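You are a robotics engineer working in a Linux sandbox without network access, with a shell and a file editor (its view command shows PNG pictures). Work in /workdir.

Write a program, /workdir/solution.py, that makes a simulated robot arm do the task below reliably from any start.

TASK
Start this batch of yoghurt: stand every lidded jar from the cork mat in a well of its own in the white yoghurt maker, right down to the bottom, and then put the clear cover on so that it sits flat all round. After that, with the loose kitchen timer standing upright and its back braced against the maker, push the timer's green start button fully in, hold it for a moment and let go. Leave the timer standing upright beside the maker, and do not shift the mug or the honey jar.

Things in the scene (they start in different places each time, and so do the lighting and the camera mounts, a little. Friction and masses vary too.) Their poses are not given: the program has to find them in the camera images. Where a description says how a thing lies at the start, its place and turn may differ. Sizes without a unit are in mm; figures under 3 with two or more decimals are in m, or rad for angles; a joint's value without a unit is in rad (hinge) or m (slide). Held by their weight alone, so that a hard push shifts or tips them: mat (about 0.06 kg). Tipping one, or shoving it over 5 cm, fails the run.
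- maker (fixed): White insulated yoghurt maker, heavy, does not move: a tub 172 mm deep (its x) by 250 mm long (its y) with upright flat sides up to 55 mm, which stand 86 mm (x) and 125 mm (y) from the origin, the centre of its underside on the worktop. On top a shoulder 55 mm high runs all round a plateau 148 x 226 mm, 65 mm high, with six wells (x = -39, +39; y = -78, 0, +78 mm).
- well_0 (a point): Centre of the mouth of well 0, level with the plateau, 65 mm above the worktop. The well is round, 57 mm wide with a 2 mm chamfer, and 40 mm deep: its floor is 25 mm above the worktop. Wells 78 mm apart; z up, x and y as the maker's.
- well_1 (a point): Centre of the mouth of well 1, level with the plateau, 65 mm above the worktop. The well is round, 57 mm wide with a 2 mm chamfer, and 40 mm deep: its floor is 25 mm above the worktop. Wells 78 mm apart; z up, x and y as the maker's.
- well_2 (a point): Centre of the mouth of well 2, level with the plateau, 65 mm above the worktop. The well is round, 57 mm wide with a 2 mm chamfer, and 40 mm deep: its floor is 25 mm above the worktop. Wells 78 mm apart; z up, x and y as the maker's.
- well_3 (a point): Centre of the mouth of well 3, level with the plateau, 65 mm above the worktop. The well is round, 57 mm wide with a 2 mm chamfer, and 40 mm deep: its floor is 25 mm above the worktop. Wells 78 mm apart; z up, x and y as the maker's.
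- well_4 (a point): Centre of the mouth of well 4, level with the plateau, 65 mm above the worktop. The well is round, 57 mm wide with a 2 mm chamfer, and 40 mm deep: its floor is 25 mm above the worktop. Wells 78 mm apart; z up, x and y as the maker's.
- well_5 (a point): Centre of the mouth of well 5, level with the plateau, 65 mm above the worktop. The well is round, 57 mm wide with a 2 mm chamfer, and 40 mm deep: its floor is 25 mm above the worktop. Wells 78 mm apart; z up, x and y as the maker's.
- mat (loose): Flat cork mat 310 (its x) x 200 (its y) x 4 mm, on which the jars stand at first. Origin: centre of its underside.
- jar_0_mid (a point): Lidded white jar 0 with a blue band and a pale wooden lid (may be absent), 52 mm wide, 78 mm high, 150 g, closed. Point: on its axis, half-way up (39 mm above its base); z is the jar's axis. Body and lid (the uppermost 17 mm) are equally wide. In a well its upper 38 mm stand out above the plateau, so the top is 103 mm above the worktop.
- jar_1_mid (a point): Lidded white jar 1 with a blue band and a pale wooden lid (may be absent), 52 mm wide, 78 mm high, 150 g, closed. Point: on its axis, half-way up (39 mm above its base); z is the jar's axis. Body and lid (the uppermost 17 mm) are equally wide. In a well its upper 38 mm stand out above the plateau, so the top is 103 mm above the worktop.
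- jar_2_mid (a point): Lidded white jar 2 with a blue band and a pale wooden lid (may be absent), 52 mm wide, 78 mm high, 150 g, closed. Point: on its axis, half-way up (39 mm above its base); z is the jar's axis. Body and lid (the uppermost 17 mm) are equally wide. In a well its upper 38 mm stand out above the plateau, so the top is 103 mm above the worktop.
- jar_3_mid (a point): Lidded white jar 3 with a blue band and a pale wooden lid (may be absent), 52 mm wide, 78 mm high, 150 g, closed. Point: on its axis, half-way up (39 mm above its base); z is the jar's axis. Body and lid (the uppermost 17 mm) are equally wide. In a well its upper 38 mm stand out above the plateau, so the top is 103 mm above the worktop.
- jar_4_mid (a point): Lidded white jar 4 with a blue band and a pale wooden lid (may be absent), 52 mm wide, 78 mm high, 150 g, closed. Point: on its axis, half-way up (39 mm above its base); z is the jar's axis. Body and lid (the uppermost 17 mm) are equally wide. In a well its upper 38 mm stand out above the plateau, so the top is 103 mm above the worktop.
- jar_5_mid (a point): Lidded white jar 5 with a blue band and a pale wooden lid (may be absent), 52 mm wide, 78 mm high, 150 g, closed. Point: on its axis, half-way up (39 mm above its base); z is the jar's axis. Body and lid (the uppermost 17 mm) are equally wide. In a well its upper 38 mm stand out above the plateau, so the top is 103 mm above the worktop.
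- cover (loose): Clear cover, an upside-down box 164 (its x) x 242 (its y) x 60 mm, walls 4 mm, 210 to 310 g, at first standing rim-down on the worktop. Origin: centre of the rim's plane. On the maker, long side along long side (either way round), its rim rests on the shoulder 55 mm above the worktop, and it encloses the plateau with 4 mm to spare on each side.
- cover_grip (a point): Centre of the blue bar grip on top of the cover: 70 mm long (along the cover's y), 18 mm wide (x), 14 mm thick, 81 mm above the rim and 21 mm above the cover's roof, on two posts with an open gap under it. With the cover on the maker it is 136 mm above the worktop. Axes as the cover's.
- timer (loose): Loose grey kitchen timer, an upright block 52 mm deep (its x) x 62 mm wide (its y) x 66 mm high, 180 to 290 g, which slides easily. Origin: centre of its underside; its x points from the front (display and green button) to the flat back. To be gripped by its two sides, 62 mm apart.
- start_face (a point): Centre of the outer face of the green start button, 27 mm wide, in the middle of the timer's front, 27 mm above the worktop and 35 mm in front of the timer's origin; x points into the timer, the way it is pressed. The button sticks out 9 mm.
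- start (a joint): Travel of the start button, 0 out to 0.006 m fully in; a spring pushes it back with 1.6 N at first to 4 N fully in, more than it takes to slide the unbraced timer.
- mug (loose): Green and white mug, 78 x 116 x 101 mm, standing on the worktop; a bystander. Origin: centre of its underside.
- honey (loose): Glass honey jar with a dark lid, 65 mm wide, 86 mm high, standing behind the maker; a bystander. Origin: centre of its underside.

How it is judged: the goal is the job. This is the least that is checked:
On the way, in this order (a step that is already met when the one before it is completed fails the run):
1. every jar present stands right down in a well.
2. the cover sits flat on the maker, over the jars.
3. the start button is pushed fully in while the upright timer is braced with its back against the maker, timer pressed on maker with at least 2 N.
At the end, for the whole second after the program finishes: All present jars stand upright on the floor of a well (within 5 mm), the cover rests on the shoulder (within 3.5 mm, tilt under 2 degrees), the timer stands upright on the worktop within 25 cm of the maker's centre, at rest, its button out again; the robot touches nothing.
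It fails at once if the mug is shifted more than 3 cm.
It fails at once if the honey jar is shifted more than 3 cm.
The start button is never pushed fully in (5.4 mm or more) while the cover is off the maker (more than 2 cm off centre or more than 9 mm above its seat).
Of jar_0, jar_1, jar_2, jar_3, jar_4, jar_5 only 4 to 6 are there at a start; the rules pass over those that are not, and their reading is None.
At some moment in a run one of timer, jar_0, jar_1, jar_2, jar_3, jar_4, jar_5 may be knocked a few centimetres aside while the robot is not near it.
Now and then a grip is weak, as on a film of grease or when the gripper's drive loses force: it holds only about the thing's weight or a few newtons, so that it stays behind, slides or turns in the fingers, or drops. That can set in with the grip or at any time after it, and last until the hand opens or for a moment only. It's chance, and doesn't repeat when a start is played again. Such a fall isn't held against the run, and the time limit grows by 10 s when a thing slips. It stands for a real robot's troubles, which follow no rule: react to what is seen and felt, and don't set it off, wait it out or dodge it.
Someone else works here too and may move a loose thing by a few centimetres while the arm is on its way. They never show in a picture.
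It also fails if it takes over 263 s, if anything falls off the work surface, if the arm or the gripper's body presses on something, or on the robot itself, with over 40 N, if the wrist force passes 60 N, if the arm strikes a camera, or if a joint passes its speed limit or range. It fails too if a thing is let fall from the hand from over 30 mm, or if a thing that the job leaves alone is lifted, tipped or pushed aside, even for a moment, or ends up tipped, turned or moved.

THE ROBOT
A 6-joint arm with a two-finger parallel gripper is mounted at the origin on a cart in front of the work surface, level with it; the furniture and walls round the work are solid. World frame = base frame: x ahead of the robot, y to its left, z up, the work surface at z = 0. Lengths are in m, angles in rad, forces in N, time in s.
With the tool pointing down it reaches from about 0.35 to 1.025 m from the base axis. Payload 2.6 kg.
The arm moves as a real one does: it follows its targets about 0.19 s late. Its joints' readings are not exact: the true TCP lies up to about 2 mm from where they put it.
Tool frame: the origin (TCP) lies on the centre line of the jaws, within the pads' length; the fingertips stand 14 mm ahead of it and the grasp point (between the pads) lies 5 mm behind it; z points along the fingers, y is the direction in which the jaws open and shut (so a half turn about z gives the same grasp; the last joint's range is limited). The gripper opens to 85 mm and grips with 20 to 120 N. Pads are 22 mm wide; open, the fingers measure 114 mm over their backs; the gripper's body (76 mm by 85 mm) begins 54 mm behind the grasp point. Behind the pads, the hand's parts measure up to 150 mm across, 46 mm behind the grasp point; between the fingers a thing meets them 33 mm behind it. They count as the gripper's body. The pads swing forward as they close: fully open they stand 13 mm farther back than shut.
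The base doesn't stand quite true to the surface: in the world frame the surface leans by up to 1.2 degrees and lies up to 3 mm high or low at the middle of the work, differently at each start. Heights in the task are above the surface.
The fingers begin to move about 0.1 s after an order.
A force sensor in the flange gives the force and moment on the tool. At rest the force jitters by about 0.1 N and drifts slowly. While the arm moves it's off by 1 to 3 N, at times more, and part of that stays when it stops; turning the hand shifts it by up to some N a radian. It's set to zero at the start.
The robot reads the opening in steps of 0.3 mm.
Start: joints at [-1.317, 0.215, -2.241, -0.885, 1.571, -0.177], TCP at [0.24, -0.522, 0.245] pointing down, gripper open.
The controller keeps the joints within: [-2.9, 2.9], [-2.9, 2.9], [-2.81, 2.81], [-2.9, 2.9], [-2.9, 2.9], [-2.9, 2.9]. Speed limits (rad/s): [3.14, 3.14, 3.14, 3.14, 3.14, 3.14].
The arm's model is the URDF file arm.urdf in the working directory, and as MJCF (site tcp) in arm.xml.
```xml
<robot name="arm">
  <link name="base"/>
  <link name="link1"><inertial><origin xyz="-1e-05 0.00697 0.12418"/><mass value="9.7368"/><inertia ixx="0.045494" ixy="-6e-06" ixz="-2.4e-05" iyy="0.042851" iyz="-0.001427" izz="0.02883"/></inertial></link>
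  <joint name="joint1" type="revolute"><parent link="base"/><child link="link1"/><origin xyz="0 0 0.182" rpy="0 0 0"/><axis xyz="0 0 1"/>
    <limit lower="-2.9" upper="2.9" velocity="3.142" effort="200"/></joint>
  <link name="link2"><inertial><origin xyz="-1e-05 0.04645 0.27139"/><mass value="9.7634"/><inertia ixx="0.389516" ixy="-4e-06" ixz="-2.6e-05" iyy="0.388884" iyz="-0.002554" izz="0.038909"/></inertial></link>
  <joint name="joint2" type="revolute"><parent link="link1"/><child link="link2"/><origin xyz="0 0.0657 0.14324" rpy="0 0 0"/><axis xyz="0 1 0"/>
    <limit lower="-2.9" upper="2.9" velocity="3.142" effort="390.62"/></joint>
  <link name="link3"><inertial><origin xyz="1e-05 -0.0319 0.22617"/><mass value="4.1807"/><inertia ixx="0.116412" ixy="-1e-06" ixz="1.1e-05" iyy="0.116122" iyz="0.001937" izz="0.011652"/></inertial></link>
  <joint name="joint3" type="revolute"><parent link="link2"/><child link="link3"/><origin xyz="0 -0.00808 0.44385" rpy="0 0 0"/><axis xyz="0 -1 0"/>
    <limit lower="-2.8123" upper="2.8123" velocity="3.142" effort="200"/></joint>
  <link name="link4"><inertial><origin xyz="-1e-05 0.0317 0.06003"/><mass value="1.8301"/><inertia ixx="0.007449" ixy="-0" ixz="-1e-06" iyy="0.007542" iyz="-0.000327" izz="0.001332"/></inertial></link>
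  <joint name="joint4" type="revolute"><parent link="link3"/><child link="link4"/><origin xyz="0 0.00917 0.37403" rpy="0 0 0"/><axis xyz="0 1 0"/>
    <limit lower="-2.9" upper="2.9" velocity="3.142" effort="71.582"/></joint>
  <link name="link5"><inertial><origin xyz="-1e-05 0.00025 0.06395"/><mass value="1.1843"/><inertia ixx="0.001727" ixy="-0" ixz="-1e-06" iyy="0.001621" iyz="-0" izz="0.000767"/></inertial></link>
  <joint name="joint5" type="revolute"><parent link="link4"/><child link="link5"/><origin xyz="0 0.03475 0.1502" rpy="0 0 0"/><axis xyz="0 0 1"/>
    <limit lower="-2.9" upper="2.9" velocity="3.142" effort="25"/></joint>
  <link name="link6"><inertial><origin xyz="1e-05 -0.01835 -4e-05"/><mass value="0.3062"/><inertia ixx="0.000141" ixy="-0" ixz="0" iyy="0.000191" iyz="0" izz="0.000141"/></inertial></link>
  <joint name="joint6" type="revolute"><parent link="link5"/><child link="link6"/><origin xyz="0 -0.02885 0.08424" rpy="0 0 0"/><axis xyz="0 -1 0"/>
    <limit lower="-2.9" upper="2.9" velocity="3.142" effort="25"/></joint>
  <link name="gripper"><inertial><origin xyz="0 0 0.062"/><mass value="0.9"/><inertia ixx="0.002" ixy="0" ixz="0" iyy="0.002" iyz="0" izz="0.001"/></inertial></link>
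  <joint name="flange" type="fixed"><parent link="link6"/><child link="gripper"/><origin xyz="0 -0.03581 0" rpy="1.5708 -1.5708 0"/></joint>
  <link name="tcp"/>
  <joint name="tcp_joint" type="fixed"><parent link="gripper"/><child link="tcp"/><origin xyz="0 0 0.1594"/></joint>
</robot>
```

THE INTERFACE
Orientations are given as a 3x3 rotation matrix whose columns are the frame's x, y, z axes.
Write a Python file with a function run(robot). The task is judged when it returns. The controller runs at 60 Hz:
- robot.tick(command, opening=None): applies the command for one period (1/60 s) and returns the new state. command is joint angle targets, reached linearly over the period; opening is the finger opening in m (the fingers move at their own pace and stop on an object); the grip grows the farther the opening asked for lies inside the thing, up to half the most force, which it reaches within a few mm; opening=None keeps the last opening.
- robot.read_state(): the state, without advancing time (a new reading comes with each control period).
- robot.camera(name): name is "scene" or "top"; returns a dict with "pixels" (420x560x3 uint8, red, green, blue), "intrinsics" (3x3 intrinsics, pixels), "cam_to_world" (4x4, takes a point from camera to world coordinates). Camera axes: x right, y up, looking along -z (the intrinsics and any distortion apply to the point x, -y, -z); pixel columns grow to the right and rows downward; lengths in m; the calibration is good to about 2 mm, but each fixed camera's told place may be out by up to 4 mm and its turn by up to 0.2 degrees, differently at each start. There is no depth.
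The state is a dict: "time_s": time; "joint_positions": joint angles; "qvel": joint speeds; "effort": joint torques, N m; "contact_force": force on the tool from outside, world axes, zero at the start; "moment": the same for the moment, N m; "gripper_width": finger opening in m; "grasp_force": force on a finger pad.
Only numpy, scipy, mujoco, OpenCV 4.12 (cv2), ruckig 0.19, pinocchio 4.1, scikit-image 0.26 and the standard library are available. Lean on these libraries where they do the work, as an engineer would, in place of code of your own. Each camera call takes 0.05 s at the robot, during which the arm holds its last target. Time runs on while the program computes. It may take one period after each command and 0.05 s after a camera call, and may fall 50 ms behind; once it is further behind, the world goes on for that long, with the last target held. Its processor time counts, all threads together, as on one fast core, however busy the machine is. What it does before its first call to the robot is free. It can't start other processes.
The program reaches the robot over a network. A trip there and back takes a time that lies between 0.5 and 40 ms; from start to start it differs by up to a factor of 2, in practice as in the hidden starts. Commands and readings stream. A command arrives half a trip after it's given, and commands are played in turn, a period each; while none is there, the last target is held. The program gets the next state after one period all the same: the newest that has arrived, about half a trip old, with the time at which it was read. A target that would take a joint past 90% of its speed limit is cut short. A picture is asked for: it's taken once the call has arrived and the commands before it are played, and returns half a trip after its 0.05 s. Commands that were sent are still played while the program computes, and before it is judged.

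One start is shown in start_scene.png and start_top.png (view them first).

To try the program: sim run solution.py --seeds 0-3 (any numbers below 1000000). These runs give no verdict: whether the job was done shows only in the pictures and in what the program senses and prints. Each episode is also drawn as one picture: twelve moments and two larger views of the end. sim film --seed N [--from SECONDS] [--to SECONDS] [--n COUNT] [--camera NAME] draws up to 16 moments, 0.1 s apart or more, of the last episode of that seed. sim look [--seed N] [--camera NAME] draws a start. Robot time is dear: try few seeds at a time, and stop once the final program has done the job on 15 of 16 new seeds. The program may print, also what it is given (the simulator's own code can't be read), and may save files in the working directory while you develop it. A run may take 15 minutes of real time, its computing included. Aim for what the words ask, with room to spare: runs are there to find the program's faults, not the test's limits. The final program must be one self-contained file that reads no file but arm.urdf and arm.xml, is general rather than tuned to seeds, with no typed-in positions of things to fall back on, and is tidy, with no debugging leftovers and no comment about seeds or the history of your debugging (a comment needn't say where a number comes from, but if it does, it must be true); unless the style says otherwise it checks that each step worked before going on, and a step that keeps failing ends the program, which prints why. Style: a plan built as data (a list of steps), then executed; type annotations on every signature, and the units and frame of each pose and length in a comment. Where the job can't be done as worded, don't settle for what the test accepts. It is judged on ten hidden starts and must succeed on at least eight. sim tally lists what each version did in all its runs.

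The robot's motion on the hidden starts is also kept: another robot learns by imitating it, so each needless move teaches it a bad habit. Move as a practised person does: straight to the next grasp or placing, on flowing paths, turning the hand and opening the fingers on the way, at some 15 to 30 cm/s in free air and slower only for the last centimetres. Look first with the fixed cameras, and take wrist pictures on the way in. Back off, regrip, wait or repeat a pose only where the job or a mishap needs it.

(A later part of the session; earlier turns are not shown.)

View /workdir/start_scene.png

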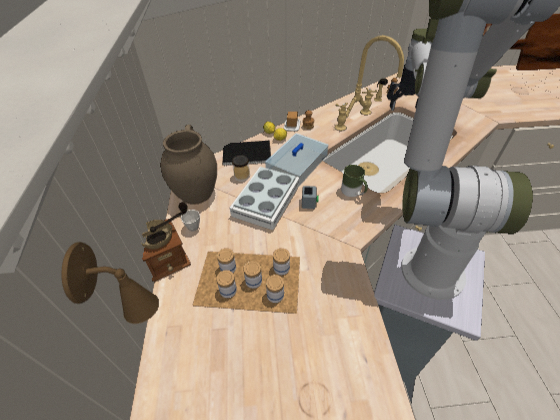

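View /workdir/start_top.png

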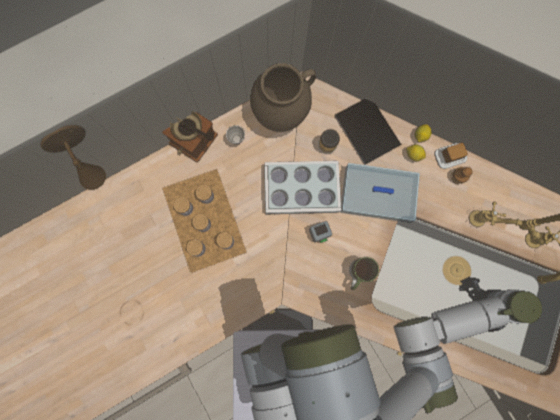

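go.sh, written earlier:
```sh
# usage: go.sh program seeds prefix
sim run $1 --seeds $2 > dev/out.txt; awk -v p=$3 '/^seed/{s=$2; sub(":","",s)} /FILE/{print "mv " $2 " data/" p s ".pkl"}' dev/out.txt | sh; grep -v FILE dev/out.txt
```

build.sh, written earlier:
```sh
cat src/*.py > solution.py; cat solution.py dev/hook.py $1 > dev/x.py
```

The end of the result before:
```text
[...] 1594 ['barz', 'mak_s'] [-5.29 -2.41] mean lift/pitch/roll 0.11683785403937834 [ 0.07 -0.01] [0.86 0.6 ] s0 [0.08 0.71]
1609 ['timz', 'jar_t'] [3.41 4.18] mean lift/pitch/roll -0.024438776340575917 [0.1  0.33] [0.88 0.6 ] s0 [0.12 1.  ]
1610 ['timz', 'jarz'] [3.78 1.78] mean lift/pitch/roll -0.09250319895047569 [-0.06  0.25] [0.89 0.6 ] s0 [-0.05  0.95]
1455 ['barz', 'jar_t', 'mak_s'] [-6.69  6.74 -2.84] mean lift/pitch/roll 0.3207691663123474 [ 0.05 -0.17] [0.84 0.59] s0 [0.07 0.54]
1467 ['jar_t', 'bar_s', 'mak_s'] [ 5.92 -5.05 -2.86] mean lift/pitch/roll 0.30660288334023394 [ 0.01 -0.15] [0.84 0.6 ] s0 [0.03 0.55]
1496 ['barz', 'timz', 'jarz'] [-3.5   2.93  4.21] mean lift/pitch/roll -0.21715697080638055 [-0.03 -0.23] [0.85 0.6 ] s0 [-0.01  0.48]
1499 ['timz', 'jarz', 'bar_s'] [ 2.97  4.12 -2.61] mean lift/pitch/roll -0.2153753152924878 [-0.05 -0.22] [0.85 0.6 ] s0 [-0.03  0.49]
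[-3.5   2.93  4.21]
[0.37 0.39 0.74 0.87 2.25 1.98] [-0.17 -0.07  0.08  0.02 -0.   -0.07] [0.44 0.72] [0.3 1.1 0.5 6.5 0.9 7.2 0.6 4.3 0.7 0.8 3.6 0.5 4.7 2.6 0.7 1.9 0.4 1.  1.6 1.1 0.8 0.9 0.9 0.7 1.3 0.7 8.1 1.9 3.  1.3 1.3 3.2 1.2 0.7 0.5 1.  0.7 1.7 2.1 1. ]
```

```bash
cd /workdir; python - <<'E'
s=open('src/4_job.py').read()
old=s[s.index("        sightings = [np.array"):s.index("        self.worktop, cameras")]
new='''        starts = [[thing[0] for thing in things] for _ in views]
        starts[1][1:3] = find_bar(scene, cover, (0.08, 0.08), 0.0)[0], find_timer(scene, timer, 0.025)[0]
        sightings = [np.array([fit([view], start, model, free, reaches)[0][:3] + height * UP
                               for start, (_, model, free, height, _) in zip(poses, things)
                               for reaches in [(1.5,) if model in (timer_model, bar_model) else (5, 3, 2, 1.5)]])
                     for view, poses in zip(views, starts)]
'''
s=s.replace(old,new); open('src/4_job.py','w').write(s)
E
sh dev/build.sh; OMP_NUM_THREADS=1 python dev/t10.py
```

```text
[6, 5, 6, 4, 6, 4, 6, 5, 4, 4, 5, 4, 5, 4, 4, 4, 4, 5, 4, 6, 4, 5, 5, 6, 4, 4, 6, 5, 6, 4, 4, 5, 5, 5, 5, 4, 5, 6, 5, 6]
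cost 610.8766903182296 628
480 ['timz'] [1.91] mean lift/pitch/roll -0.1499210176368098 [0.05 0.38] [0.54 0.59] s0 [0.22 1.02]
554 ['bar_s'] [-1.1] mean lift/pitch/roll -0.13139196641052758 [0.29 0.22] [0.54 0.6 ] s0 [0.41 0.84]
555 ['barz'] [-1.41] mean lift/pitch/roll -0.12953981739857232 [0.3  0.22] [0.54 0.6 ] s0 [0.42 0.85]
596 ['fs'] [-0.24] mean lift/pitch/roll 0.08548833323693078 [0.27 0.25] [0.54 0.6 ] s0 [0.34 0.89]
447 ['timz', 'jar_t'] [2.17 3.05] mean lift/pitch/roll -0.05784839787653963 [0.04 0.35] [0.54 0.59] s0 [0.21 0.98]
458 ['bar_s', 'mak_s'] [-2.52 -1.51] mean lift/pitch/roll 0.019948180419265913 [0.01 0.14] [0.54 0.6 ] s0 [0.16 0.8 ]
460 ['timz', 'jarz'] [2.32 1.03] mean lift/pitch/roll -0.11611331172503356 [-0.05  0.31] [0.54 0.59] s0 [0.11 0.96]
467 ['barz', 'mak_s'] [-3.13 -1.42] mean lift/pitch/roll 0.016197882504630504 [0.04 0.15] [0.54 0.59] s0 [0.19 0.81]
404 ['barz', 'jar_t', 'mak_s'] [-4.07  4.55 -1.71] mean lift/pitch/roll 0.1557890066506967 [0.03 0.04] [0.53 0.59] s0 [0.18 0.7 ]
404 ['jar_t', 'bar_s', 'mak_s'] [ 4.07 -3.1  -1.74] mean lift/pitch/roll 0.14735503425007554 [-0.    0.05] [0.54 0.59] s0 [0.16 0.7 ]
424 ['timz', 'jarz', 'mak_s'] [3.43 3.54 1.35] mean lift/pitch/roll -0.34762132655403233 [-0.04  0.08] [0.54 0.59] s0 [0.13 0.72]
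426 ['timz', 'jarz', 'bar_s'] [ 1.88  2.32 -1.44] mean lift/pitch/roll -0.18217718352054224 [-0.05  0.05] [0.54 0.59] s0 [0.12 0.7 ]
[-1.86  1.88  2.32]
[0.22 0.22 0.25 0.44 0.53 0.66] [-0.15 -0.06  0.13  0.03 -0.03 -0.01] [0.35 0.41] [0.9 0.8 0.9 2.9 0.9 1.  0.9 0.6 0.6 0.8 0.9 0.4 1.  0.4 0.7 1.9 0.3 0.9 0.4 0.7 0.5 0.7 0.9 0.9 1.4 0.8 1.  1.5 0.6 1.2 0.9 0.8 1.1 0.8 0.5 0.8 0.7 0.9 1.  1. ]
```

```bash
cd /workdir; python - <<'E'
def sub(f,*pairs):
    s=open(f).read()
    for a,b in zip(pairs[::2],pairs[1::2]):
        assert a in s,a
        s=s.replace(a,b)
    open(f,'w').write(s)
sub('src/1_head.py',"0.007, 0.022, 0.066, 0.077  # heights of its edges as pictures show them","0.0085, 0.0235, 0.0675, 0.078  # heights of its edges in pictures",
"BAR_HALF, BAR_MIDDLE, BAR_TOP = (0.009, 0.035), 0.081, 0.088","BAR_HALF, BAR_MIDDLE = (0.009, 0.035), 0.081\nBAR_EDGE = 0.0858  # height of the bar's outline in pictures",
"np.array([0.0035, 0.0, TIMER_HEIGHT])","np.array([0.0035, 0.0, 0.0675])",
"def apart(",'''def tilt(pose: Array) -> float:
    """Angle (rad) between a pose's z and the vertical."""
    return float(np.arccos(np.clip(rotation(pose)[2, 2], -1, 1)))


def apart(''')
s=open('src/2_vision.py').read().replace('BAR_TOP','BAR_EDGE').replace("grid(near, (half, half), 0.003, TIMER_HEIGHT)","grid(near, (half, half), 0.003, PANEL_CENTRE[2])"); open('src/2_vision.py','w').write(s)
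sub('src/2_vision.py',"def edge_offsets(",'''def fallen_jar_model(eye: Array) -> list[Edge]:
    """A jar seen from the side, against any background."""
    bearing = np.arctan2(eye[1], eye[0])
    near = bearing + np.linspace(-1.1, 1.1, 12)
    edges = [arc(JAR_LID * UP, JAR_RADIUS, near, warmth, 0.15, UP),
             arc(0.002 * UP, 0.022, near + np.pi * (eye[2] < 0), None, 25),
             arc(JAR_BRIM * UP, 0.025, near + np.pi * (eye[2] > JAR_BRIM), None, 25)]
    edges += [arc((JAR_BAND + side * 0.004) * UP, JAR_RADIUS, near, warmth, 0.08, side * UP) for side in (-1, 1)]
    for flank in heading(bearing + np.array([-1.545, 1.545])):
        foot = JAR_RADIUS * flank
        edges.append(line(foot + 0.012 * UP, foot + 0.075 * UP, flank, 12, None, 25))
    return edges


def edge_offsets(''',
"def find_bar(",'''def find_lids(top: View, scene: View, maker: Array) -> list[Array]:
    """Centres (m, worktop frame) of the tops of the lids that face upwards over the maker."""
    disc = np.vstack([radius * heading(np.arange(8) * np.pi / 4 + 20 * radius) for radius in (0.009, 0.019)])
    around = 0.035 * heading(np.arange(12) * np.pi / 6)

    def lid_like(view: View, centres: Array) -> Array:
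        inside, outside = (warmth(view.colour(centres[:, None] + points)) for points in (disc, around))
        return np.clip((inside - np.percentile(outside, 40, axis=1, keepdims=True)) / 0.25, 0, 1).mean(1) - inside.std(1)

    centres = outer(maker, grid((0, 0), (0.085, 0.125), 0.003, 0.11).reshape(-1, 3))
    lids = []
    for best in peaks_of(centres, lid_like(top, centres), 0.7, 0.04):
        ray = top.camera.ray_to_height(top.camera.project(centres[best]), np.arange(0.097, 0.152, 0.002)[:, None])
        start = ray[lid_like(scene, ray).argmax()]
        jar, support = fit([top, scene], pose_at(start - JAR_HEIGHT * UP), lid_model, (0, 1, 2))
        if support > 0.4:
            lids.append(jar[:3] + JAR_HEIGHT * UP)
    return lids


def find_fallen_jar(views: Sequence[View], before: View, maker: Array) -> tuple[Array, float]:
    """Pose and support of a jar lying on the worktop or the maker, where the first of the
    pictures differs from the one taken before."""
    bands = grid(AREA_CENTRE, AREA_HALF, 0.003, JAR_RADIUS + MAT_TOP / 2)
    bands[Solid(maker, MAKER_HALF, PLATEAU).distance(bands) < 0, 2] = PLATEAU + JAR_RADIUS
    crowns = bands + JAR_RADIUS * UP
    colours = views[0].colour(crowns)
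    changed = np.linalg.norm(colours - before.colour(crowns), axis=2) > 25
    bands = bands[changed & (cv2.blur(warmth(colours), (5, 5)) - warmth(colours) > 0.03)]
    if not len(bands):
        return maker, 0.0
    yaws, scores = np.radians(np.arange(0, 360, 10)), []
    for yaw in yaws:
        ring = JAR_RADIUS * (np.outer(np.sin([-0.7, 0, 0.7]), heading(yaw + np.pi / 2)) + np.outer(np.cos([-0.7, 0, 0.7]), UP))
        foot, band, body, neck, lid = (warmth(views[0].colour(bands[:, None] + ring + (along - JAR_BAND) * heading(yaw)))
                                       for along in (0.012, JAR_BAND, 0.038, 0.055, 0.073))
        scores.append(np.clip((lid - np.maximum(body, neck)) / 0.2, 0, 1).mean(1)
                      * np.clip((np.minimum(foot, body) - band) / 0.08, 0, 1).mean(1)
                      * np.clip(1.5 - np.abs(body - neck).mean(1) / 0.1, 0, 1))
    scores, best = np.array(scores), (maker, 0.0)
    for _, index in zip(range(5), peaks_of(bands, scores.max(0), 0.2, 0.02)):
        yaw = yaws[scores[:, index].argmax()]
        level = fit(views[:1], pose_at(bands[index] - JAR_BAND * heading(yaw), yaw, np.pi / 2),
                    fallen_jar_model, SLIDE_AND_TURN)[0]
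        best = max(best, fit(views, level, fallen_jar_model, range(5)), key=lambda match: match[1])
    return best


def find_bar(''',
"def button_seen(",'''def find_dropped_cover(views: Sequence[View]) -> tuple[Array, float]:
    """Pose and support of the cover at any height, and leaning along its grip, from two pictures."""
    heights = np.array([0.0, 0.06])
    bars = [[find_bar(view, AREA_CENTRE, AREA_HALF, z)[0] for z in heights] for view in views]
    low, high = (first[:2] - second[:2] for first, second in zip(*bars))
    share = -low @ (high - low) / max((high - low) @ (high - low), 1e-9)
    start = np.r_[bars[0][0][:3] + share * (bars[0][1] - bars[0][0])[:3], bars[0][0][3:]]
    return fit(views, start, bar_model, (0, 1, 2, 3, 5), (3, 2, 1.5, 1.5, 1.5))


def button_seen(''')
sub('src/3_arm.py',"give: bool = False) -> bool:","give: bool = False, linger: bool = True) -> bool:",
"""is not taken for a stop.
""","""is not taken for a stop.
        Without linger it returns as the stroke slows down, for the next one to follow on.
""",
"        while after < 14:\n","        while after < 14 and (linger or np.linalg.norm(self.left()[:3]) > 0.06 * speed):\n",
"""first pad touches it.\"\"\"
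        self.settle()""","""first pad touches it.\"\"\"
        self.run_until()""",
"""                self.held = None
                raise""","""                self.held = None
                self.halt()
                raise""")
E
cat > src/4_job.py <<'E'

# ---------------------------------------------------------------- the kitchen

class Kitchen:
    """What is known of the things on the worktop, and the cameras that it is learnt from."""

    def __init__(self, robot: Any) -> None:
        self.robot = robot
        shots = {name: robot.camera(name) for name in ("top", "scene")}
        top, scene = views = [View(Camera(shot["intrinsics"], shot["cam_to_world"][:3, 3],
                                          shot["cam_to_world"][:3, :3]), shot["pixels"].astype(np.float32))
                              for shot in shots.values()]
        self.maker = find_maker(top)
        self.cover, cover_support = find_bar(top, AREA_CENTRE, AREA_HALF, 0.0)
        self.timer, timer_support = find_timer(top, pose_at(find_button(top)), 0.05)
        self.jars = self.standing_jars(top, scene, AREA_CENTRE, AREA_HALF)  # those not yet in a well
        if min(cover_support, timer_support) < 0.5 or not 0 < len(self.jars) <= len(WELLS):
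            raise Mishap("the cover, the timer or the jars cannot be made out")

        # Each thing with its model, what a fit may vary, and the model's mean height (m).
        things = [(self.maker, maker_model, SLIDE_AND_TURN, PLATEAU),
                  (self.cover, bar_model, SLIDE_AND_TURN, BAR_EDGE),
                  (self.timer, timer_model, SLIDE_AND_TURN, PANEL_CENTRE[2]),
                  *((jar, jar_model, SLIDE, JAR_HEIGHT / 2) for jar in self.jars)]
        wide = (5, 3, 2, 1.5)
        in_top = [self.maker, self.cover, self.timer, *(fit([top], jar, jar_model, SLIDE, wide)[0] for jar in self.jars)]
        in_scene = [fit([scene], self.maker, maker_model, SLIDE_AND_TURN, wide)[0],
                    find_bar(scene, self.cover, (0.08, 0.08), 0.0)[0], find_timer(scene, self.timer, 0.025)[0], *self.jars]
        sightings = [np.array([pose[:3] + thing[3] * UP for pose, thing in zip(poses, things)])
                     for poses in (in_top, in_scene)]
        self.worktop, cameras = align_cameras([view.camera for view in views], sightings)
        self.cameras = dict(zip(shots, cameras))
        starts = cameras[0].ray_to_height(top.camera.project(sightings[0]), sightings[0][:, 2:])
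        views = [View(camera, view.image) for camera, view in zip(cameras, views)]
        for start, (pose, model, free, _) in zip(starts, things):
            pose[:] = fit(views, np.r_[start[:2], pose[2:]], model, free, (2, 1.5))[0]

        self.first_view = views[0]
        self.mug = find_mug(views[0], self.timer)
        self.mat_places = [jar.copy() for jar in self.jars]  # where the jars stood at first
        self.filled: list[int] = []  # wells with a jar right down in them
        self.doubt = np.eye(2) * 0.003 ** 2  # m^2: covariance of the cameras' common level error

    def look(self, name: str) -> View:
        return View(self.cameras[name], self.robot.camera(name)["pixels"].astype(np.float32))

    def correct(self, direction: Array, error: float) -> None:
        """Take in that a thing was felt a distance (m) along a level unit vector from where it was
        seen, by shifting the cameras and all they have shown."""
        gain = self.doubt @ direction[:2] / (direction[:2] @ self.doubt @ direction[:2] + 0.001 ** 2)
        self.doubt -= np.outer(gain, direction[:2] @ self.doubt)
        for place in [self.maker, self.cover, self.timer, *self.jars, *(camera.eye for camera in self.cameras.values())]:
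            place[:2] += gain * error

    def well(self, index: int) -> Array:
        """Pose of a jar standing right down in a well."""
        return compose(self.maker, pose_at(WELLS[index]))

    def nearest_well(self, point: Array) -> int:
        return min(range(len(WELLS)), key=lambda index: apart(self.well(index), point))

    def solids(self, but: Array | None = None) -> list[Solid]:
        """All the obstacles, but for the thing with the given pose."""
        solids = [Solid(self.maker, MAKER_HALF, PLATEAU), Solid(self.cover, COVER_HALF, COVER_HEIGHT),
                  Solid(self.timer, TIMER_HALF, TIMER_HEIGHT)]
        solids += [Solid(jar, (0, 0), JAR_HEIGHT, JAR_RADIUS) for jar in self.jars + [*map(self.well, self.filled)]]
        if self.mug is not None:
            solids.append(Solid(self.mug, (0, 0), MUG_HEIGHT, MUG_RADIUS + 0.005))
        return [solid for solid in solids if solid.pose is not but]

    def highest_between(self, start: Array, end: Array, radius: float, but: Array | None = None) -> float:
        """Height (m) of the highest thing within a radius (m) of the level line between two places."""
        track = np.linspace(start[:3], end[:3], 40) * (1, 1, 0)
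        return max((solid.pose[2] + solid.height for solid in self.solids(but)
                    if solid.distance(track + (solid.pose[2] + 0.001) * UP).min() < radius), default=0.0)

    def standing_jars(self, top: View, scene: View, centre: Array, half: Sequence[float]) -> list[Array]:
        """Poses of the jars that both pictures show standing on the mat or the worktop in an area (m)."""
        fixtures = [Solid(self.maker, MAKER_HALF, PLATEAU), Solid(self.cover, COVER_HALF, COVER_HEIGHT)]
        return [jar for jar, support in find_jars(scene, centre, half, MAT_TOP)
                if support > 0.45 and clearance(jar[:3], fixtures) > 0.02
                and support + fit([top], jar, jar_model, SLIDE, (4, 3, 2, 1.5))[1] > 0.95]

    def track_jar(self, view: View, jar: Array) -> bool:
        """Update the place of a jar standing on the mat or the worktop; returns whether it was seen."""
        if jar[2] > 2 * MAT_TOP or tilt(jar) > 0.01:
            return False
        found, support = fit([view], jar, jar_model, SLIDE, (2, 1.5))
        if support < 0.55:
            nearby = [(pose, support) for pose, support in find_jars(view, jar, (0.07, 0.07), jar[2])
                      if all(other is jar or apart(other, pose) > 0.03 for other in self.jars)]
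            found, support = max(nearby, key=lambda match: match[1], default=(jar, 0.0))
        if support > 0.45 and apart(found, jar) > 0.002:
            jar[:2] = found[:2]
        return support > 0.45

    def track_jars(self, view: View) -> None:
        for jar in self.jars:
            self.track_jar(view, jar)

    def track_cover(self, view: View) -> bool:
        """Update the pose of the cover standing on the worktop; returns whether it was seen."""
        if self.cover[2:].take([0, 2, 3]).any():
            return False
        found, support = find_bar(view, self.cover, (0.1, 0.1), 0.0)
        found[3] = self.cover[3] + wrap(found[3] - self.cover[3], np.pi)
        if support > 0.75 and (apart(found, self.cover) > 0.004 or abs(found[3] - self.cover[3]) > 0.07):
            self.cover[:] = found
        return support > 0.75

    def track_timer(self, view: View) -> bool:
        """Update the pose of the upright timer; returns whether it was seen."""
        found, support = fit([view], self.timer, timer_model, SLIDE_AND_TURN, (2, 1.5))
        if support < 0.75:
            found, support = find_timer(view, self.timer, 0.07)
        if support > 0.75 and (apart(found, self.timer) > 0.003 or abs(wrap(found[3] - self.timer[3])) > 0.1):
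            self.timer[:] = found
        return support > 0.75

    def survey_jars(self) -> bool:
        """Look for all the jars afresh, however they stand or lie; returns whether none is missing."""
        top, scene = self.look("top"), self.look("scene")
        count = len(self.jars) + len(self.filled)
        jars, filled = self.standing_jars(top, scene, AREA_CENTRE, AREA_HALF), []
        for lid in find_lids(top, scene, self.maker):
            index = self.nearest_well(lid)
            axis = lid - self.well(index)[:3] - WELL_DEPTH * UP
            if abs(axis[2] + WELL_DEPTH - JAR_HEIGHT) < 0.004 and np.hypot(*axis[:2]) < 0.006:
                filled.append(index)
            elif axis[2] > JAR_HEIGHT - 0.004:
                jars.append(pose_at((*lid[:2], PLATEAU)))
            else:
                axis /= np.linalg.norm(axis)
                jars.append(pose_at(lid - JAR_HEIGHT * axis, np.arctan2(axis[1], axis[0]), np.arccos(axis[2])))
        if len(jars) + len(filled) < count:
            jar, support = find_fallen_jar([top, scene], self.first_view, self.maker)
            jars += [jar] * (support > 0.45)
        if len(jars) + len(filled) < count:
            return False
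        self.jars, self.filled = jars, filled
        return True

    def survey_cover(self) -> bool:
        """Look for the cover afresh, however it lies; returns whether it was seen."""
        found, support = find_dropped_cover([self.look("top"), self.look("scene")])
        if support > 0.7:
            self.cover[:] = pose_at((*outer(found, BAR_EDGE * UP)[:2], 0.0), found[3]) if found[2] < 0.005 else found
        return support > 0.7

    def survey_timer(self) -> bool:
        """Look for the timer afresh; returns whether it was seen standing upright."""
        return self.track_timer(self.look("scene")) or self.track_timer(self.look("top"))

    def covered(self) -> bool:
        """Whether the cover is down on the maker's shoulder."""
        bar = inner(self.maker, outer(self.cover, BAR_MIDDLE * UP)) - (SHOULDER + BAR_MIDDLE) * UP
        return bool((np.abs(bar) < (0.006, 0.006, 0.0025)).all() and abs(wrap(self.cover[3] - self.maker[3], np.pi)) < 0.07)

    def timer_braced(self) -> bool:
        """Whether the timer stands with its back on one of the maker's sides."""
        back = outer(self.timer, [(TIMER_HALF[0], side * 0.02, 0.02) for side in (-1, 1)])
        return bool((np.abs(Solid(self.maker, MAKER_HALF, SHOULDER).distance(back)) < 0.004).all())


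# ---------------------------------------------------------------- the job

JAR_GRIP = 0.058  # m: height of the TCP above the base of a jar in the hand
JAR_OPENING, JAR_RELEASE, BAR_OPENING, TIMER_OPENING = 0.070, 0.062, 0.045, 0.080  # m
HEADROOM = 0.028  # m kept between what the hand carries, or its fingertips, and the things it passes
FINGERTIP = 0.014  # m below the TCP
PRESS_FORCE = 10.0  # N


@dataclass
class TimerMove:
    """A way to take the timer and brace it."""
    grip: Array  # hand pose in the timer's frame
    take: Array  # hand pose, worktop frame
    route: list[Array]  # timer poses, worktop frame, the last with its back on the maker


class Cook:
    """The skills that the job is made of."""

    def __init__(self, robot: Any, model: mujoco.MjModel) -> None:
        self.kitchen = Kitchen(robot)
        self.arm = Arm(robot, model, self.kitchen.worktop)
        self.lookout = self.arm.pose.copy()  # hand pose in which the arm hides nothing
        self.started = False  # whether the button has been pushed

    # moving about

    def facing(self, pose: Array, yaw: float | None = None) -> Array:
        """The same hand pose, its yaw counted to lie nearest to the present or a given one (rad)."""
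        yaw = self.arm.goal[3] if yaw is None else yaw
        return np.r_[pose[:3], yaw + wrap(pose[3] - yaw), pose[4:]]

    def cross_to(self, end: Array, within: float) -> None:
        """Go to a hand pose, keeping out from the robot's base. Returns a distance (m) short of it."""
        track = np.linspace(self.arm.goal, end, 21)
        radii = np.hypot(track[:, 0], track[:, 1])
        if radii.min() < min(0.43, radii[0] - 0.02, radii[-1] - 0.02):
            bend = track[radii.argmin()]
            self.arm.go(moved(bend, bend[:3] * (1, 1, 0) * (0.47 / radii.min() - 1)), RAMP * FREE_SPEED / 2)
        self.arm.go(end, within)

    def reach_over(self, goal: Array, opening: float, within: float) -> None:
        """Take the empty hand over the things in the way to above a hand pose, setting the opening
        (m) as it goes. Returns a distance (m) short of there."""
        arm = self.arm
        z = max(self.kitchen.highest_between(arm.goal, goal, 0.075), goal[2] + 0.01) + FINGERTIP + HEADROOM
        if arm.goal[2] < z - 0.01:
            arm.go(at_height(arm.goal, z), 0.018)
        arm.opening = opening
        self.cross_to(at_height(goal, z), within)

    def come_down(self, goal: Array) -> None:
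        """From above, line up with a hand pose and go down to it."""
        arm = self.arm
        arm.go(at_height(goal, arm.goal[2]), 0.008)
        while np.abs(arm.left()[3:]).max() > 0.1:
            arm.tick()
        arm.go(goal, speed=0.15)

    def free_hand(self) -> None:
        """Set down whatever the hand holds where it is, and open the fingers."""
        arm = self.arm
        arm.touching = True
        arm.run_until()
        arm.touching = False
        if arm.held is not None:
            arm.feel(at_height(arm.goal, 0.04), 0.03, 4.0)
        arm.release(min(max(arm.opening, arm.state["gripper_width"]) + 0.012, 0.085))

    def find_again(self, survey: Callable[[], bool]) -> None:
        """After a mishap, draw the arm out of the cameras' way until a survey finds what it seeks."""
        arm = self.arm
        z = max(self.kitchen.highest_between(arm.goal, self.lookout, 0.075) + FINGERTIP + 2 * HEADROOM, 0.18)
        arm.go(at_height(arm.goal, z), 0.02)
        for share in (0.5, 1.0):
            stop = arm.goal + share * (self.lookout - arm.goal)
            stop[:2] *= max(1.0, 0.47 / np.hypot(*stop[:2]))
            self.cross_to(np.r_[stop[:2], z, stop[3], 0.0, 0.0], 0.0)
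            if survey():
                return
        raise Mishap("what was lost cannot be seen anywhere")

    def withdraw(self) -> None:
        """Lift the hand clear of everything."""
        arm = self.arm
        arm.go(at_height(arm.goal, max(arm.goal[2] + 0.03, 0.12)))
        arm.settle()

    # jars

    def jar_grasp(self, jar: Array) -> tuple[float, Array]:
        """Cost and hand pose of the best grasp of a jar from its lid: clear of the others, with little turning."""
        solids = [solid for solid in self.kitchen.solids(jar) if solid.distance(jar[:3]) < 0.1]
        outline, options = hand_outline(JAR_OPENING), []
        for turn in np.radians(np.arange(-90, 90, 15)):
            hand = compose(jar, pose_at(JAR_GRIP * UP, self.kitchen.maker[3] + turn - jar[3]))
            tight = max(0.0, 0.014 - clearance(outer(hand, outline), solids))
            options.append((300 * tight + 0.3 * abs(turn) + 0.3 * abs(hand[3] - self.arm.goal[3]), hand))
        return min(options, key=lambda option: option[0])

    def stand_up(self, jar: Array) -> None:
        """Take a lying jar at a slant and stand it on a free place of the mat."""
        arm, kitchen = self.arm, self.kitchen
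        solids, outline = kitchen.solids(jar), hand_outline(JAR_OPENING)
        spots = sorted(kitchen.mat_places, key=lambda spot: -clearance(spot[:3] + 0.03 * UP, solids))[:2]
        options = []
        for slant, flip in product((0.8, 0.6, 1.0, 1.2), (0.0, np.pi)):
            grip = compose(pose_at(JAR_GRIP * UP, 0.0, -slant), pose_at((0, 0, 0), flip))
            take = self.facing(compose(jar, grip), 0.0)
            if not (arm.reaches(take) and arm.reaches(at_height(take, 0.17))):
                continue
            for spot, side in product(spots, (-1, 1)):
                upright = pose_at(spot[:3], np.arctan2(spot[1], spot[0]) + side * np.pi / 2)
                put = self.facing(compose(upright, grip), 0.0)
                tight = max(0.0, 0.01 - min(clearance(outer(hand, outline), solids) for hand in (take, put)))
                cost = 500 * tight + 2 * abs(slant - 0.8) + 0.3 * abs(put[3] - take[3]) + 0.3 * abs(take[3] - arm.goal[3])
                options.append((cost, take, put, upright))
        reachable = (option for option in sorted(options, key=lambda option: option[0])
                     if arm.reaches(option[2]) and arm.reaches(at_height(option[2], 0.17)))
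        _, take, put, upright = next(reachable, (None,) * 4)
        if take is None:
            raise Mishap("the fallen jar lies out of reach")
        self.cross_to(at_height(take, 0.17), 0.01)
        arm.opening = JAR_OPENING
        self.come_down(take)
        arm.grasp(2 * JAR_RADIUS)
        arm.go(at_height(take, 0.19), 0.03)
        self.cross_to(at_height(put, 0.19), 0.01)
        self.come_down(moved(put, 0.015 * UP))
        arm.feel(moved(put, -0.008 * UP), 0.025, 3.0)
        arm.release(JAR_OPENING)
        jar[:] = pose_at(upright[:3])
        arm.go(moved(arm.goal, 0.05 * rotation(arm.goal)[:, 2]), 0.02)
        raise Mishap("a jar had fallen over and has been stood up")

    def take_jar(self, jar: Array) -> Array:
        """Grasp a jar by its top. Returns the hand's pose in the jar's frame."""
        arm, kitchen = self.arm, self.kitchen
        self.reach_over(self.jar_grasp(jar)[1], JAR_OPENING, 0.03)
        kitchen.track_jars(kitchen.look("scene"))
        self.come_down(self.jar_grasp(jar)[1])
        off_centre = arm.grasp(2 * JAR_RADIUS)
        across = rotation(arm.pose)[:, 1]
        error = off_centre + (arm.pose[:3] - jar[:3]) @ across
        if abs(error) < 0.007 and jar[2] == MAT_TOP:
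            kitchen.correct(across, error)
        along, _, up = inner(arm.pose, jar[:3])
        return pose_at((-along, 0.0, -up))

    def choose_well(self, jar: Array) -> int:
        """The nearest empty well for a jar on the maker, else the farthest of those that are needed."""
        kitchen = self.kitchen
        empty = sorted(set(range(len(WELLS))) - set(kitchen.filled), key=lambda index: apart(kitchen.well(index), jar))
        return empty[0] if jar[2] > 2 * MAT_TOP else empty[:len(kitchen.jars)][-1]

    def lower_into_well(self, seat: Array) -> bool:
        """Lower the jar from above a well, feeling the way in if it meets the rim, until the hand
        is at the seat pose. Returns whether the floor was felt where it should be."""
        arm = self.arm
        for _ in range(6):
            stopped = (arm.feel(at_height(arm.goal, seat[2] + 0.005), 0.038, 5.0, give=True, linger=False)
                       or arm.feel(at_height(arm.goal, seat[2] - 0.005), 0.018, 3.0, give=True))
            depth = seat[2] + WELL_DEPTH - arm.pose[2]
            if not stopped or depth > 0.014:
                return stopped and abs(depth - WELL_DEPTH) < 0.0035
            arm.wait(0.05)
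            rim = (arm.contact_point(PLATEAU) - arm.pose[:3]) * (1, 1, 0)
            arm.go(moved(arm.goal, 0.003 * UP - 0.003 * rim / np.linalg.norm(rim)))
            arm.touching = False
        raise Mishap("the jar does not find its way into the well")

    def load_jar(self) -> None:
        """Stand the handiest of the waiting jars in a well."""
        arm, kitchen = self.arm, self.kitchen
        jar = min(kitchen.jars, key=lambda jar: self.jar_grasp(jar)[0] + 10 * apart(jar, kitchen.maker) - 10 * tilt(jar))
        if tilt(jar) > 0.8:
            self.stand_up(jar)
        grip = self.take_jar(jar)
        index = self.choose_well(jar)
        well = kitchen.well(index)
        well[3] += np.clip(arm.pose[3] - well[3], -0.8, 0.8)
        seat = self.facing(compose(well, grip))
        z = kitchen.highest_between(jar, well, JAR_RADIUS + 0.014, jar) + HEADROOM + JAR_GRIP
        arm.go(at_height(arm.goal, z), 0.03 if jar[2] == MAT_TOP else 0.005)
        self.cross_to(at_height(seat, z), 0.02)
        arm.go(at_height(seat, seat[2] + WELL_DEPTH + (0.024 if arm.grip_changed() else 0.012)), 0.003)
        seated = self.lower_into_well(seat)
        arm.release(JAR_RELEASE)
        jar[:] = well
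        if not seated:
            raise Mishap("the well's floor was not felt where it should be")
        kitchen.jars = [other for other in kitchen.jars if other is not jar]
        kitchen.filled.append(index)
        if kitchen.jars:
            kitchen.track_jars(kitchen.look("scene"))

    def regain_jars(self) -> None:
        """After a mishap: if a jar has just stayed behind, go on from here, else survey them all."""
        kitchen = self.kitchen
        self.free_hand()
        jar = min(kitchen.jars, key=lambda jar: apart(jar, self.arm.pose))
        if apart(jar, self.arm.pose) < 0.06 and jar[2] == MAT_TOP:
            self.reach_over(self.jar_grasp(jar)[1], JAR_OPENING, 0.0)
            if kitchen.track_jar(kitchen.look("scene"), jar):
                return
        self.find_again(kitchen.survey_jars)

    # cover

    def bar_grasp(self) -> Array:
        """Hand pose across the cover's grip, whichever way round needs less turning."""
        cover, maker = self.kitchen.cover, self.kitchen.maker
        hands = [self.facing(compose(cover, pose_at(BAR_MIDDLE * UP, side * np.pi / 2)), 0.0) for side in (-1, 1)]
        turn = wrap(maker[3] - cover[3], np.pi)
        return min(hands, key=lambda hand: abs(hand[3] - self.arm.goal[3])
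                   + 10 * (not self.arm.reaches(hand) or abs(hand[3] + turn) > 2.5))

    def lower_cover(self, seat: Array) -> bool:
        """Lower the cover until the hand is at the seat pose, easing it off the plateau if it
        catches. Returns whether the shoulder was felt where it should be."""
        arm, maker = self.arm, self.kitchen.maker
        for _ in range(6):
            stopped = arm.feel(at_height(arm.goal, seat[2] - 0.006), 0.022, 5.0, give=True)
            if not stopped or arm.pose[2] < seat[2] + 0.004 or arm.grip_changed():
                return stopped and not arm.grip_changed()
            arm.wait(0.05)
            catch = inner(maker, arm.contact_point(PLATEAU))[:2] / COVER_HALF
            way = rotation(maker)[:, :2] @ (np.sign(catch) * (np.abs(catch) > 0.7 * np.abs(catch).max()))
            arm.go(moved(arm.goal, 0.004 * UP + 0.003 * way))
            arm.touching = False
        raise Mishap("the cover does not go down over the plateau")

    def fit_cover(self) -> None:
        """Put the cover on the maker."""
        arm, kitchen = self.arm, self.kitchen
        cover, maker = kitchen.cover, kitchen.maker
        kitchen.track_cover(kitchen.look("top"))
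        self.reach_over(self.bar_grasp(), BAR_OPENING, 0.01)
        kitchen.track_cover(kitchen.look("scene"))
        self.come_down(self.bar_grasp())
        arm.grasp(2 * BAR_HALF[0])
        along, _, up = inner(arm.pose, cover[:3])
        seat = compose(pose_at(maker[:3] + SHOULDER * UP, arm.pose[3] + wrap(maker[3] + np.pi / 2 - arm.pose[3], np.pi)),
                       pose_at((-along, 0.0, -up)))
        seat = self.facing(seat)
        z = max(WELLS[0, 2] + JAR_HEIGHT + HEADROOM + BAR_MIDDLE, arm.goal[2] + HEADROOM)
        arm.go(at_height(arm.goal, z), 0.025)
        arm.start(np.r_[arm.goal[:3], seat[3:]])
        while abs(arm.left()[3]) > 3 * apart(arm.goal, seat) + 0.05:
            arm.tick()
        arm.go(at_height(seat, z), 0.01, 0.22)
        arm.go(at_height(seat, seat[2] + (0.035 if arm.grip_changed() else 0.018)), 0.003, 0.12)
        seated = self.lower_cover(seat)
        arm.release(BAR_OPENING)
        cover[:] = at_height(maker, SHOULDER if seated else PLATEAU)
        if not seated:
            raise Mishap("the shoulder was not felt where it should be")

    def regain_cover(self) -> None:
        """After a mishap: if the cover has just stayed behind, go on from here, else look for it."""
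        kitchen = self.kitchen
        self.free_hand()
        if apart(kitchen.cover, self.arm.pose) < 0.02 and not kitchen.cover[2]:
            self.reach_over(self.bar_grasp(), BAR_OPENING, 0.0)
            if kitchen.track_cover(kitchen.look("scene")):
                return
        self.find_again(kitchen.survey_cover)

    # timer

    def pressing_pose(self, timer: Array, gap: float, flip: float) -> Array:
        """Hand pose, leaning back, with the shut fingers a gap (m) before the button of a timer;
        flip (rad) is zero or a half turn."""
        lean = pose_at(BUTTON - (gap, 0, 0.002), 0.0, -0.2)
        return compose(timer, compose(lean, pose_at((-0.011, 0, FINGERTIP), flip)))

    def timer_moves(self) -> Iterator[tuple[float, TimerMove]]:
        """Ways to brace the timer against the maker's front or its free end, with their costs."""
        kitchen = self.kitchen
        timer, maker = kitchen.timer, kitchen.maker
        solids, outline = kitchen.solids(timer), hand_outline(TIMER_OPENING)
        local = inner(maker, timer[:3])
        front = pose_at((-MAKER_HALF[0] - TIMER_HALF[0], np.clip(local[1], -0.07, 0.04), 0))
        end = pose_at((-0.03, -MAKER_HALF[1] - TIMER_HALF[0], 0), np.pi / 2)
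        corners = [pose_at((-MAKER_HALF[0] - 0.07, side * (MAKER_HALF[1] + 0.07), 0)) for side in (1, -1)]
        routes = [[front], [corners[0], front], [corners[1], front], [end], [corners[1], end]]
        for route, (lean, back, up), flip in product(routes, ((0.2, 0.008, 0.05), (0.35, 0.004, 0.05), (0.0, 0.014, 0.055)),
                                                     (0.0, np.pi)):
            grip = compose(pose_at((-back, 0, up), 0.0, -lean), pose_at((0, 0, 0), flip))
            take = self.facing(compose(timer, grip), 0.0)
            braced = compose(maker, route[-1])
            braced[3] = timer[3] + wrap(braced[3] - timer[3])
            stops = [timer, *(compose(maker, corner) for corner in route[:-1]),
                     moved(braced, -0.035 * heading(braced[3]))]
            lengths = np.cumsum([0] + [apart(*pair) for pair in zip(stops, stops[1:])]) + 1e-6
            stops = [pose_at((*stop[:2], 0.0), timer[3] + (braced[3] - timer[3]) * length / lengths[-1])
                     for stop, length in zip(stops, lengths)]
            stops[0] = timer
            hand = outer(grip, outline)
            body = np.vstack([hand, grid((0, 0), TIMER_HALF, 0.026, 0.02).reshape(-1, 3)])
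            swept = np.vstack([outer(pose, body) for pair in zip(stops, stops[1:]) for pose in np.linspace(*pair, 6)]
                              + [outer(braced, hand)])
            tight = max(0.0, 0.008 - clearance(swept, solids))
            cost = 500 * tight + 5 * lengths[-1] + 0.3 * abs(braced[3] - timer[3]) + 0.3 * abs(take[3] - self.arm.goal[3])
            yield cost + abs(lean - 0.2), TimerMove(grip, take, stops[1:] + [braced])

    def best_timer_move(self) -> TimerMove:
        for _, move in sorted(self.timer_moves(), key=lambda option: option[0]):
            braced, flip = move.route[-1], move.grip[3]
            yaw = move.take[3] + braced[3] - self.kitchen.timer[3]
            hands = (move.take, at_height(move.take, 0.13), compose(braced, move.grip),
                     at_height(self.pressing_pose(braced, 0.025, flip), 0.12))
            if all(self.arm.reaches(self.facing(hand, near)) for hand, near in zip(hands, (move.take[3],) * 2 + (yaw,) * 2)):
                return move
        raise Mishap("the timer cannot be brought to the maker within the arm's range")

    def brace_timer(self) -> None:
        """Stand the timer with its back against the maker."""
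        arm, kitchen = self.arm, self.kitchen
        timer = kitchen.timer
        kitchen.track_timer(kitchen.look("scene"))
        planned, move = timer.copy(), self.best_timer_move()
        if apart(arm.goal, kitchen.maker) < 0.05:
            arm.go(at_height(arm.goal, SHOULDER + BAR_MIDDLE + FINGERTIP + HEADROOM), 0.012)
        self.reach_over(move.take, TIMER_OPENING, 0.02)
        kitchen.track_timer(kitchen.look("scene"))
        if (timer != planned).any():
            move = self.best_timer_move()
        self.come_down(move.take)
        arm.grasp(2 * TIMER_HALF[1])
        arm.go(moved(arm.goal, 0.012 * UP), 0.005)
        for stop in move.route[:-1]:
            arm.go(self.facing(compose(at_height(stop, 0.012), move.grip), move.take[3] + stop[3] - timer[3]), 0.025, 0.2)
        braced = move.route[-1]
        hand, inward = self.facing(compose(braced, move.grip)), heading(braced[3])
        arm.go(moved(hand, 0.004 * UP - 0.008 * inward), 0.001)
        if not arm.feel(moved(arm.goal, 0.02 * inward), 0.015, 2.5):
            raise Mishap("the timer does not meet the maker")
        arm.start(moved(arm.goal, -0.0005 * inward), 1.0, 0.1)
        arm.feel(moved(arm.goal, -0.009 * UP), 0.015, 4.0)
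        arm.release(TIMER_OPENING)
        timer[:] = braced

    def regain_timer(self) -> None:
        """After a mishap: find the timer, from here if it can be seen."""
        arm, kitchen = self.arm, self.kitchen
        self.free_hand()
        arm.go(at_height(arm.goal, TIMER_HEIGHT + FINGERTIP + HEADROOM))
        kitchen.timer[:2] = arm.goal[:2]
        if not kitchen.track_timer(kitchen.look("scene")):
            self.find_again(kitchen.survey_timer)

    def press_start(self) -> None:
        """Push the start button fully in, hold it and let go."""
        arm, timer = self.arm, self.kitchen.timer
        flip = np.pi * (abs(wrap(arm.goal[3] - timer[3])) > np.pi / 2)
        ready = self.facing(self.pressing_pose(timer, 0.014, flip))
        inward = heading(timer[3])
        arm.go(ready, 0.012, 0.15)
        arm.opening = 0.0
        while arm.strokes or arm.state["gripper_width"] > 0.02:
            arm.tick()
        met = arm.feel(moved(ready, 0.035 * inward), 0.014, 7.0)
        depth = (arm.pose[:3] - ready[:3]) @ inward - 0.014
        pushes = []
        for _ in range(75):
            arm.tick()
            pushes.append(-arm.load[:3] @ inward)
            arm.goal[:3] += inward * np.clip(PRESS_FORCE - pushes[-1], -8, 8) * 0.0006 * PERIOD
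        arm.go(moved(ready, -0.005 * inward), 0.006, 0.1)
        arm.touching = False
        print('press', met, depth, np.round(pushes[::8], 1))
        if not met or min(pushes[-30:]) < 7.0 or abs(depth - BUTTON_TRAVEL) > 0.006:
            raise Mishap("the button was not felt to go fully in against the maker")
        self.started = True

    def brace_again(self) -> None:
        self.regain_timer()
        self.brace_timer()


# ---------------------------------------------------------------- the plan

TRIES = 6


@dataclass
class Step:
    """A part of the job: how to do it, how to tell that it is done, and how to recover from a mishap."""
    name: str
    act: Callable[[], None]
    done: Callable[[], bool]
    regain: Callable[[], None]


def make_plan(cook: Cook) -> list[Step]:
    kitchen = cook.kitchen

    def loaded(count: int) -> bool:
        return len(kitchen.filled) >= count

    return [*(Step(f"load jar {count}", cook.load_jar, partial(loaded, count), cook.regain_jars)
              for count in range(1, len(kitchen.jars) + 1)),
            Step("put the cover on", cook.fit_cover, kitchen.covered, cook.regain_cover),
            Step("brace the timer", cook.brace_timer, kitchen.timer_braced, cook.regain_timer),
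            Step("push the start button", cook.press_start, lambda: cook.started, cook.brace_again)]


def carry_out(step: Step) -> None:
    """Do a step, recovering from mishaps; raises the last of them if it keeps failing."""
    trouble = None
    for _ in range(TRIES):
        try:
            if trouble is not None:
                step.regain()
            trouble = None
            if not step.done():
                step.act()
            if step.done():
                return
        except Mishap as mishap:
            trouble = mishap
            print(f"{step.name}: {mishap}")
    raise Mishap(f"could not {step.name} in {TRIES} tries: {trouble}")


def run(robot: Any) -> None:
    model = mujoco.MjModel.from_xml_path("arm.xml")
    try:
        cook = Cook(robot, model)
        for step in make_plan(cook):
            carry_out(step)
        cook.withdraw()
    except Mishap as mishap:
        print(f"Stopped: {mishap}")
    else:
        print("The yoghurt maker is loaded, covered and started.")
E
python - <<'E'
s=open('/workdir/src/2_vision.py').read()
s=s.replace("sightings: Sequence[Array], spread: Array)","sightings: Sequence[Array])").replace("heights above the worktop for z; spread (m) is how well the two should agree for each point.","heights above the worktop for z.").replace("/ spread.repeat(2)","/ 0.0008")
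open('/workdir/src/2_vision.py','w').write(s)
s=open('/workdir/dev/hook.py').read()
s=s.replace("s.kitchen.jar_count","len(s.kitchen.jars)").replace("def say(*a): print(","_print=print\ndef print(*a): _print('%.1f'%NOW[0],*a)\ndef say(*a): _print(").replace("print('FILE',f)","_print('FILE',f)")
s=s.replace("_run=run","""def fmt(p): return '(%.0f %.0f %.0f|%.0f %.0f %.0f)'%(*(p[:3]*1e3),*np.degrees(p[3:]))
wrapm(Kitchen,'survey_jars',lambda s,r:say('  survey',r,s.filled,*map(fmt,s.jars)))
wrapm(Kitchen,'survey_cover',lambda s,r:say('  survey cover',r,fmt(relative(s.maker,s.cover)),s.covered()))
wrapm(Cook,'best_timer_move',lambda s,r:say('  timer',fmt(relative(s.kitchen.maker,s.kitchen.timer)),'grip',fmt(r.grip),len(r.route),fmt(relative(s.kitchen.maker,r.route[-1]))))
_run=run""")
open('/workdir/dev/hook.py','w').write(s)
E
sh dev/build.sh; time sh dev/go.sh dev/x.py 1-4 r
```

```text
seed 1: ran (69.26 s, 0.31 s of it while the program computed)
  peaks (forces smoothed over 0.04 s; joint_speed as a share of its limit): {'wrist_N': 29.65, 'joint_speed': 0.41}; upsets: ['jar_2 knocked at 40.1 s']
  printed:
    0.0 jars 5 tilt [0.7 0.3] maker [587.2  27.7]
    8.9 e0.3@-51 seat True [ 0.5 -0.3  1.8] grip 62-63
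    16.4 e-0.3@-36 seat True [ 0.3 -0.4  1.1] grip 62-64
    23.6 e-1.9@-36 seat True [ 0.4 -0.2  1.2] grip 62-63
    30.7 e-1.2@9 seat True [ 0.3 -0.2  1.3] grip 62-63
    38.1 e-0.2@9 seat True [ 0.3 -0.2  0.8] grip 62-64
    40.8   moved track_cover [ 592.8 -364.8] [-4.2 25.2] 3 deg hand dist 50
    46.1   contact [-5.5 18.3] [-5.3 -0.4 20.4] z 161.2
    47.7 seat False [ 3.   2.3 17.1] grip 58-64
    47.9 put the cover on: the shoulder was not felt where it should be
    50.0   survey cover True (3 -11 58|-180 -0 -4) False
    50.0   unseen track_cover
    51.5   unseen track_cover
    55.6 seat True [ 0.9 -0.1 -2.1] grip 58-59
    55.9   timer (-157 -145 0|33 -0 0) grip (-8 0 50|0 -11 0) 2 (-30 -151 0|90 -0 0)
    66.7 press True 0.005275606695119209 [ 7.7 10.1 10.1 10.2 10.   9.9 10.  10.1 10.  10. ]
    67.9 The yoghurt maker is loaded, covered and started.
seed 2: ran (71.67 s, 0.34 s of it while the program computed)
  peaks (forces smoothed over 0.04 s; joint_speed as a share of its limit): {'wrist_N': 23.58, 'joint_speed': 0.4}; upsets: ['cover was moved 19 mm at 51.7 s', 'jar_5 knocked at 51.8 s']
  printed:
    0.0 jars 6 tilt [0. 1.] maker [637.3 -25.7]
    9.4 e-1.5@-23 seat True [ 0.3 -0.7  1.9] grip 62-63
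    17.8 e-0.6@-8 seat True [ 0.3 -0.5  1.5] grip 62-63
    25.7 e-0.4@22 seat True [ 0.8 -0.8  2.6] grip 62-63
    33.7 e0.2@-8 seat True [ 0.4 -0.7  1.9] grip 62-63
    41.5 e-0.5@37 seat True [ 0.3 -0.7  3.1] grip 62-63
    49.6 e-0.1@-8 seat True [ 0.3 -0.6  2.4] grip 62-63
    52.1   moved track_cover [ 584.  -384.8] [15.8 -9. ] -0 deg hand dist 55
    58.4 seat True [ 1.  -0.1 -1.3] grip 59-60
    58.5   timer (-181 -100 0|34 -0 0) grip (-14 0 55|180 -0 0) 3 (-30 -151 0|90 -0 0)
    69.0 press True 0.005853326848859744 [ 7.5 10.7 11.  10.7 10.5 10.7 10.7 10.7 10.7 10.7]
    70.2 The yoghurt maker is loaded, covered and started.
seed 3: ran (59.62 s, 0.33 s of it while the program computed)
  peaks (forces smoothed over 0.04 s; joint_speed as a share of its limit): {'wrist_N': 23.77, 'joint_speed': 0.65}; upsets: ['cover was moved 25 mm at 1.8 s', 'jar_4 knocked at 35.8 s']
  printed:
    0.0 jars 4 tilt [-0.8  0.1] maker [603.5 -29.6]
    9.4 e3.0@-13 seat True [ 0.4 -0.3  0.7] grip 39-62
    17.4 e0.6@2 seat True [-0.6 -0.  -0.6] grip 62-64
    25.6 e0.3@2 seat True [ 0.1 -0.  -0.7] grip 62-63
    33.9 e0.3@2 seat True [-0.5 -0.1 -0.5] grip 24-63
    34.1   moved track_cover [ 581.9 -339.4] [-13.   21.5] -0 deg hand dist 391
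    36.1   moved track_cover [ 568.9 -317.9] [-2.1 19.9] 2 deg hand dist 54
    40.9   contact [-7.8 77.9] [ 0.1 -0.8  5.7] z 169.8
    43.2   contact [  -1.6 -109.8] [-5.   4.2 10.3] z 150.2
    44.6   contact [  8.3 -73.5] [-10.5   7.7  14.6] z 148.4
    45.8 seat False [ 4.5 -2.2 13.2] grip 58-63
    46.0 put the cover on: the shoulder was not felt where it should be
    48.0   survey cover True (5 -12 62|180 -0 -4) False
    48.0   unseen track_cover
    49.5   unseen track_cover
    53.6 seat True [ 1.2 -0.1  0.2] grip 58-60
    53.8   timer (-160 62 0|-81 -0 0) grip (-4 0 50|0 -20 0) 3 (-30 -151 0|90 -0 0)
    55.0   unseen track_timer
    57.9 brace the timer: the way leads out of the arm's range
    58.1 brace the timer: the way leads out of the arm's range
    58.1 brace the timer: the way leads out of the arm's range
    58.2 brace the timer: the way leads out of the arm's range
    58.2 brace the timer: the way leads out of the arm's range
    58.2 brace the timer: the way leads out of the arm's range
    58.2 Stopped: could not brace the timer in 6 tries: the way leads out of the arm's range
seed 4: ran (69.1 s, 0.36 s of it while the program computed)
  peaks (forces smoothed over 0.04 s; joint_speed as a share of its limit): {'wrist_N': 18.64, 'joint_speed': 0.58}
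  printed:
    0.0 jars 6 tilt [ 0.8 -0.3] maker [635.6 -81.9]
    8.9 e4.3@-54 seat True [ 0.7 -0.4 -0.3] grip 62-63
    16.7 e-1.2@-24 seat True [ 0.4 -0.2 -0.2] grip 62-63
    24.6 e0.0@-9 seat True [ 0.3 -0.  -0.4] grip 62-64
    32.3 e0.4@-24 seat True [ 0.8 -0.1  0.9] grip 62-63
    40.1 e0.2@-9 seat True [ 0.6 -0.2 -0.2] grip 62-63
    47.9 e0.3@-9 seat True [ 0.5 -0.1  0.4] grip 62-63
    55.7 seat True [ 0.8 -0.1  1. ] grip 59-60
    55.9   unseen track_timer
    55.9   timer (-159 -8 0|53 -0 0) grip (-8 0 50|0 -11 0) 2 (-112 -8 0|-0 -0 0)
    58.0   unseen track_timer
    66.6 press True 0.008501456612601122 [10.  16.3 16.4 16.5 12.8  9.7  8.5  8.5  8.5  8.4]
    67.7 The yoghurt maker is loaded, covered and started.
seed 1 drawn, picture: /workdir/pics/film_50_1.png
seed 2 drawn, picture: /workdir/pics/film_50_2.png
seed 3 drawn, picture: /workdir/pics/film_50_3.png
seed 4 drawn, picture: /workdir/pics/film_50_4.png
4 run

real	1m33.428s
user	0m0.029s
sys	0m0.030s
```

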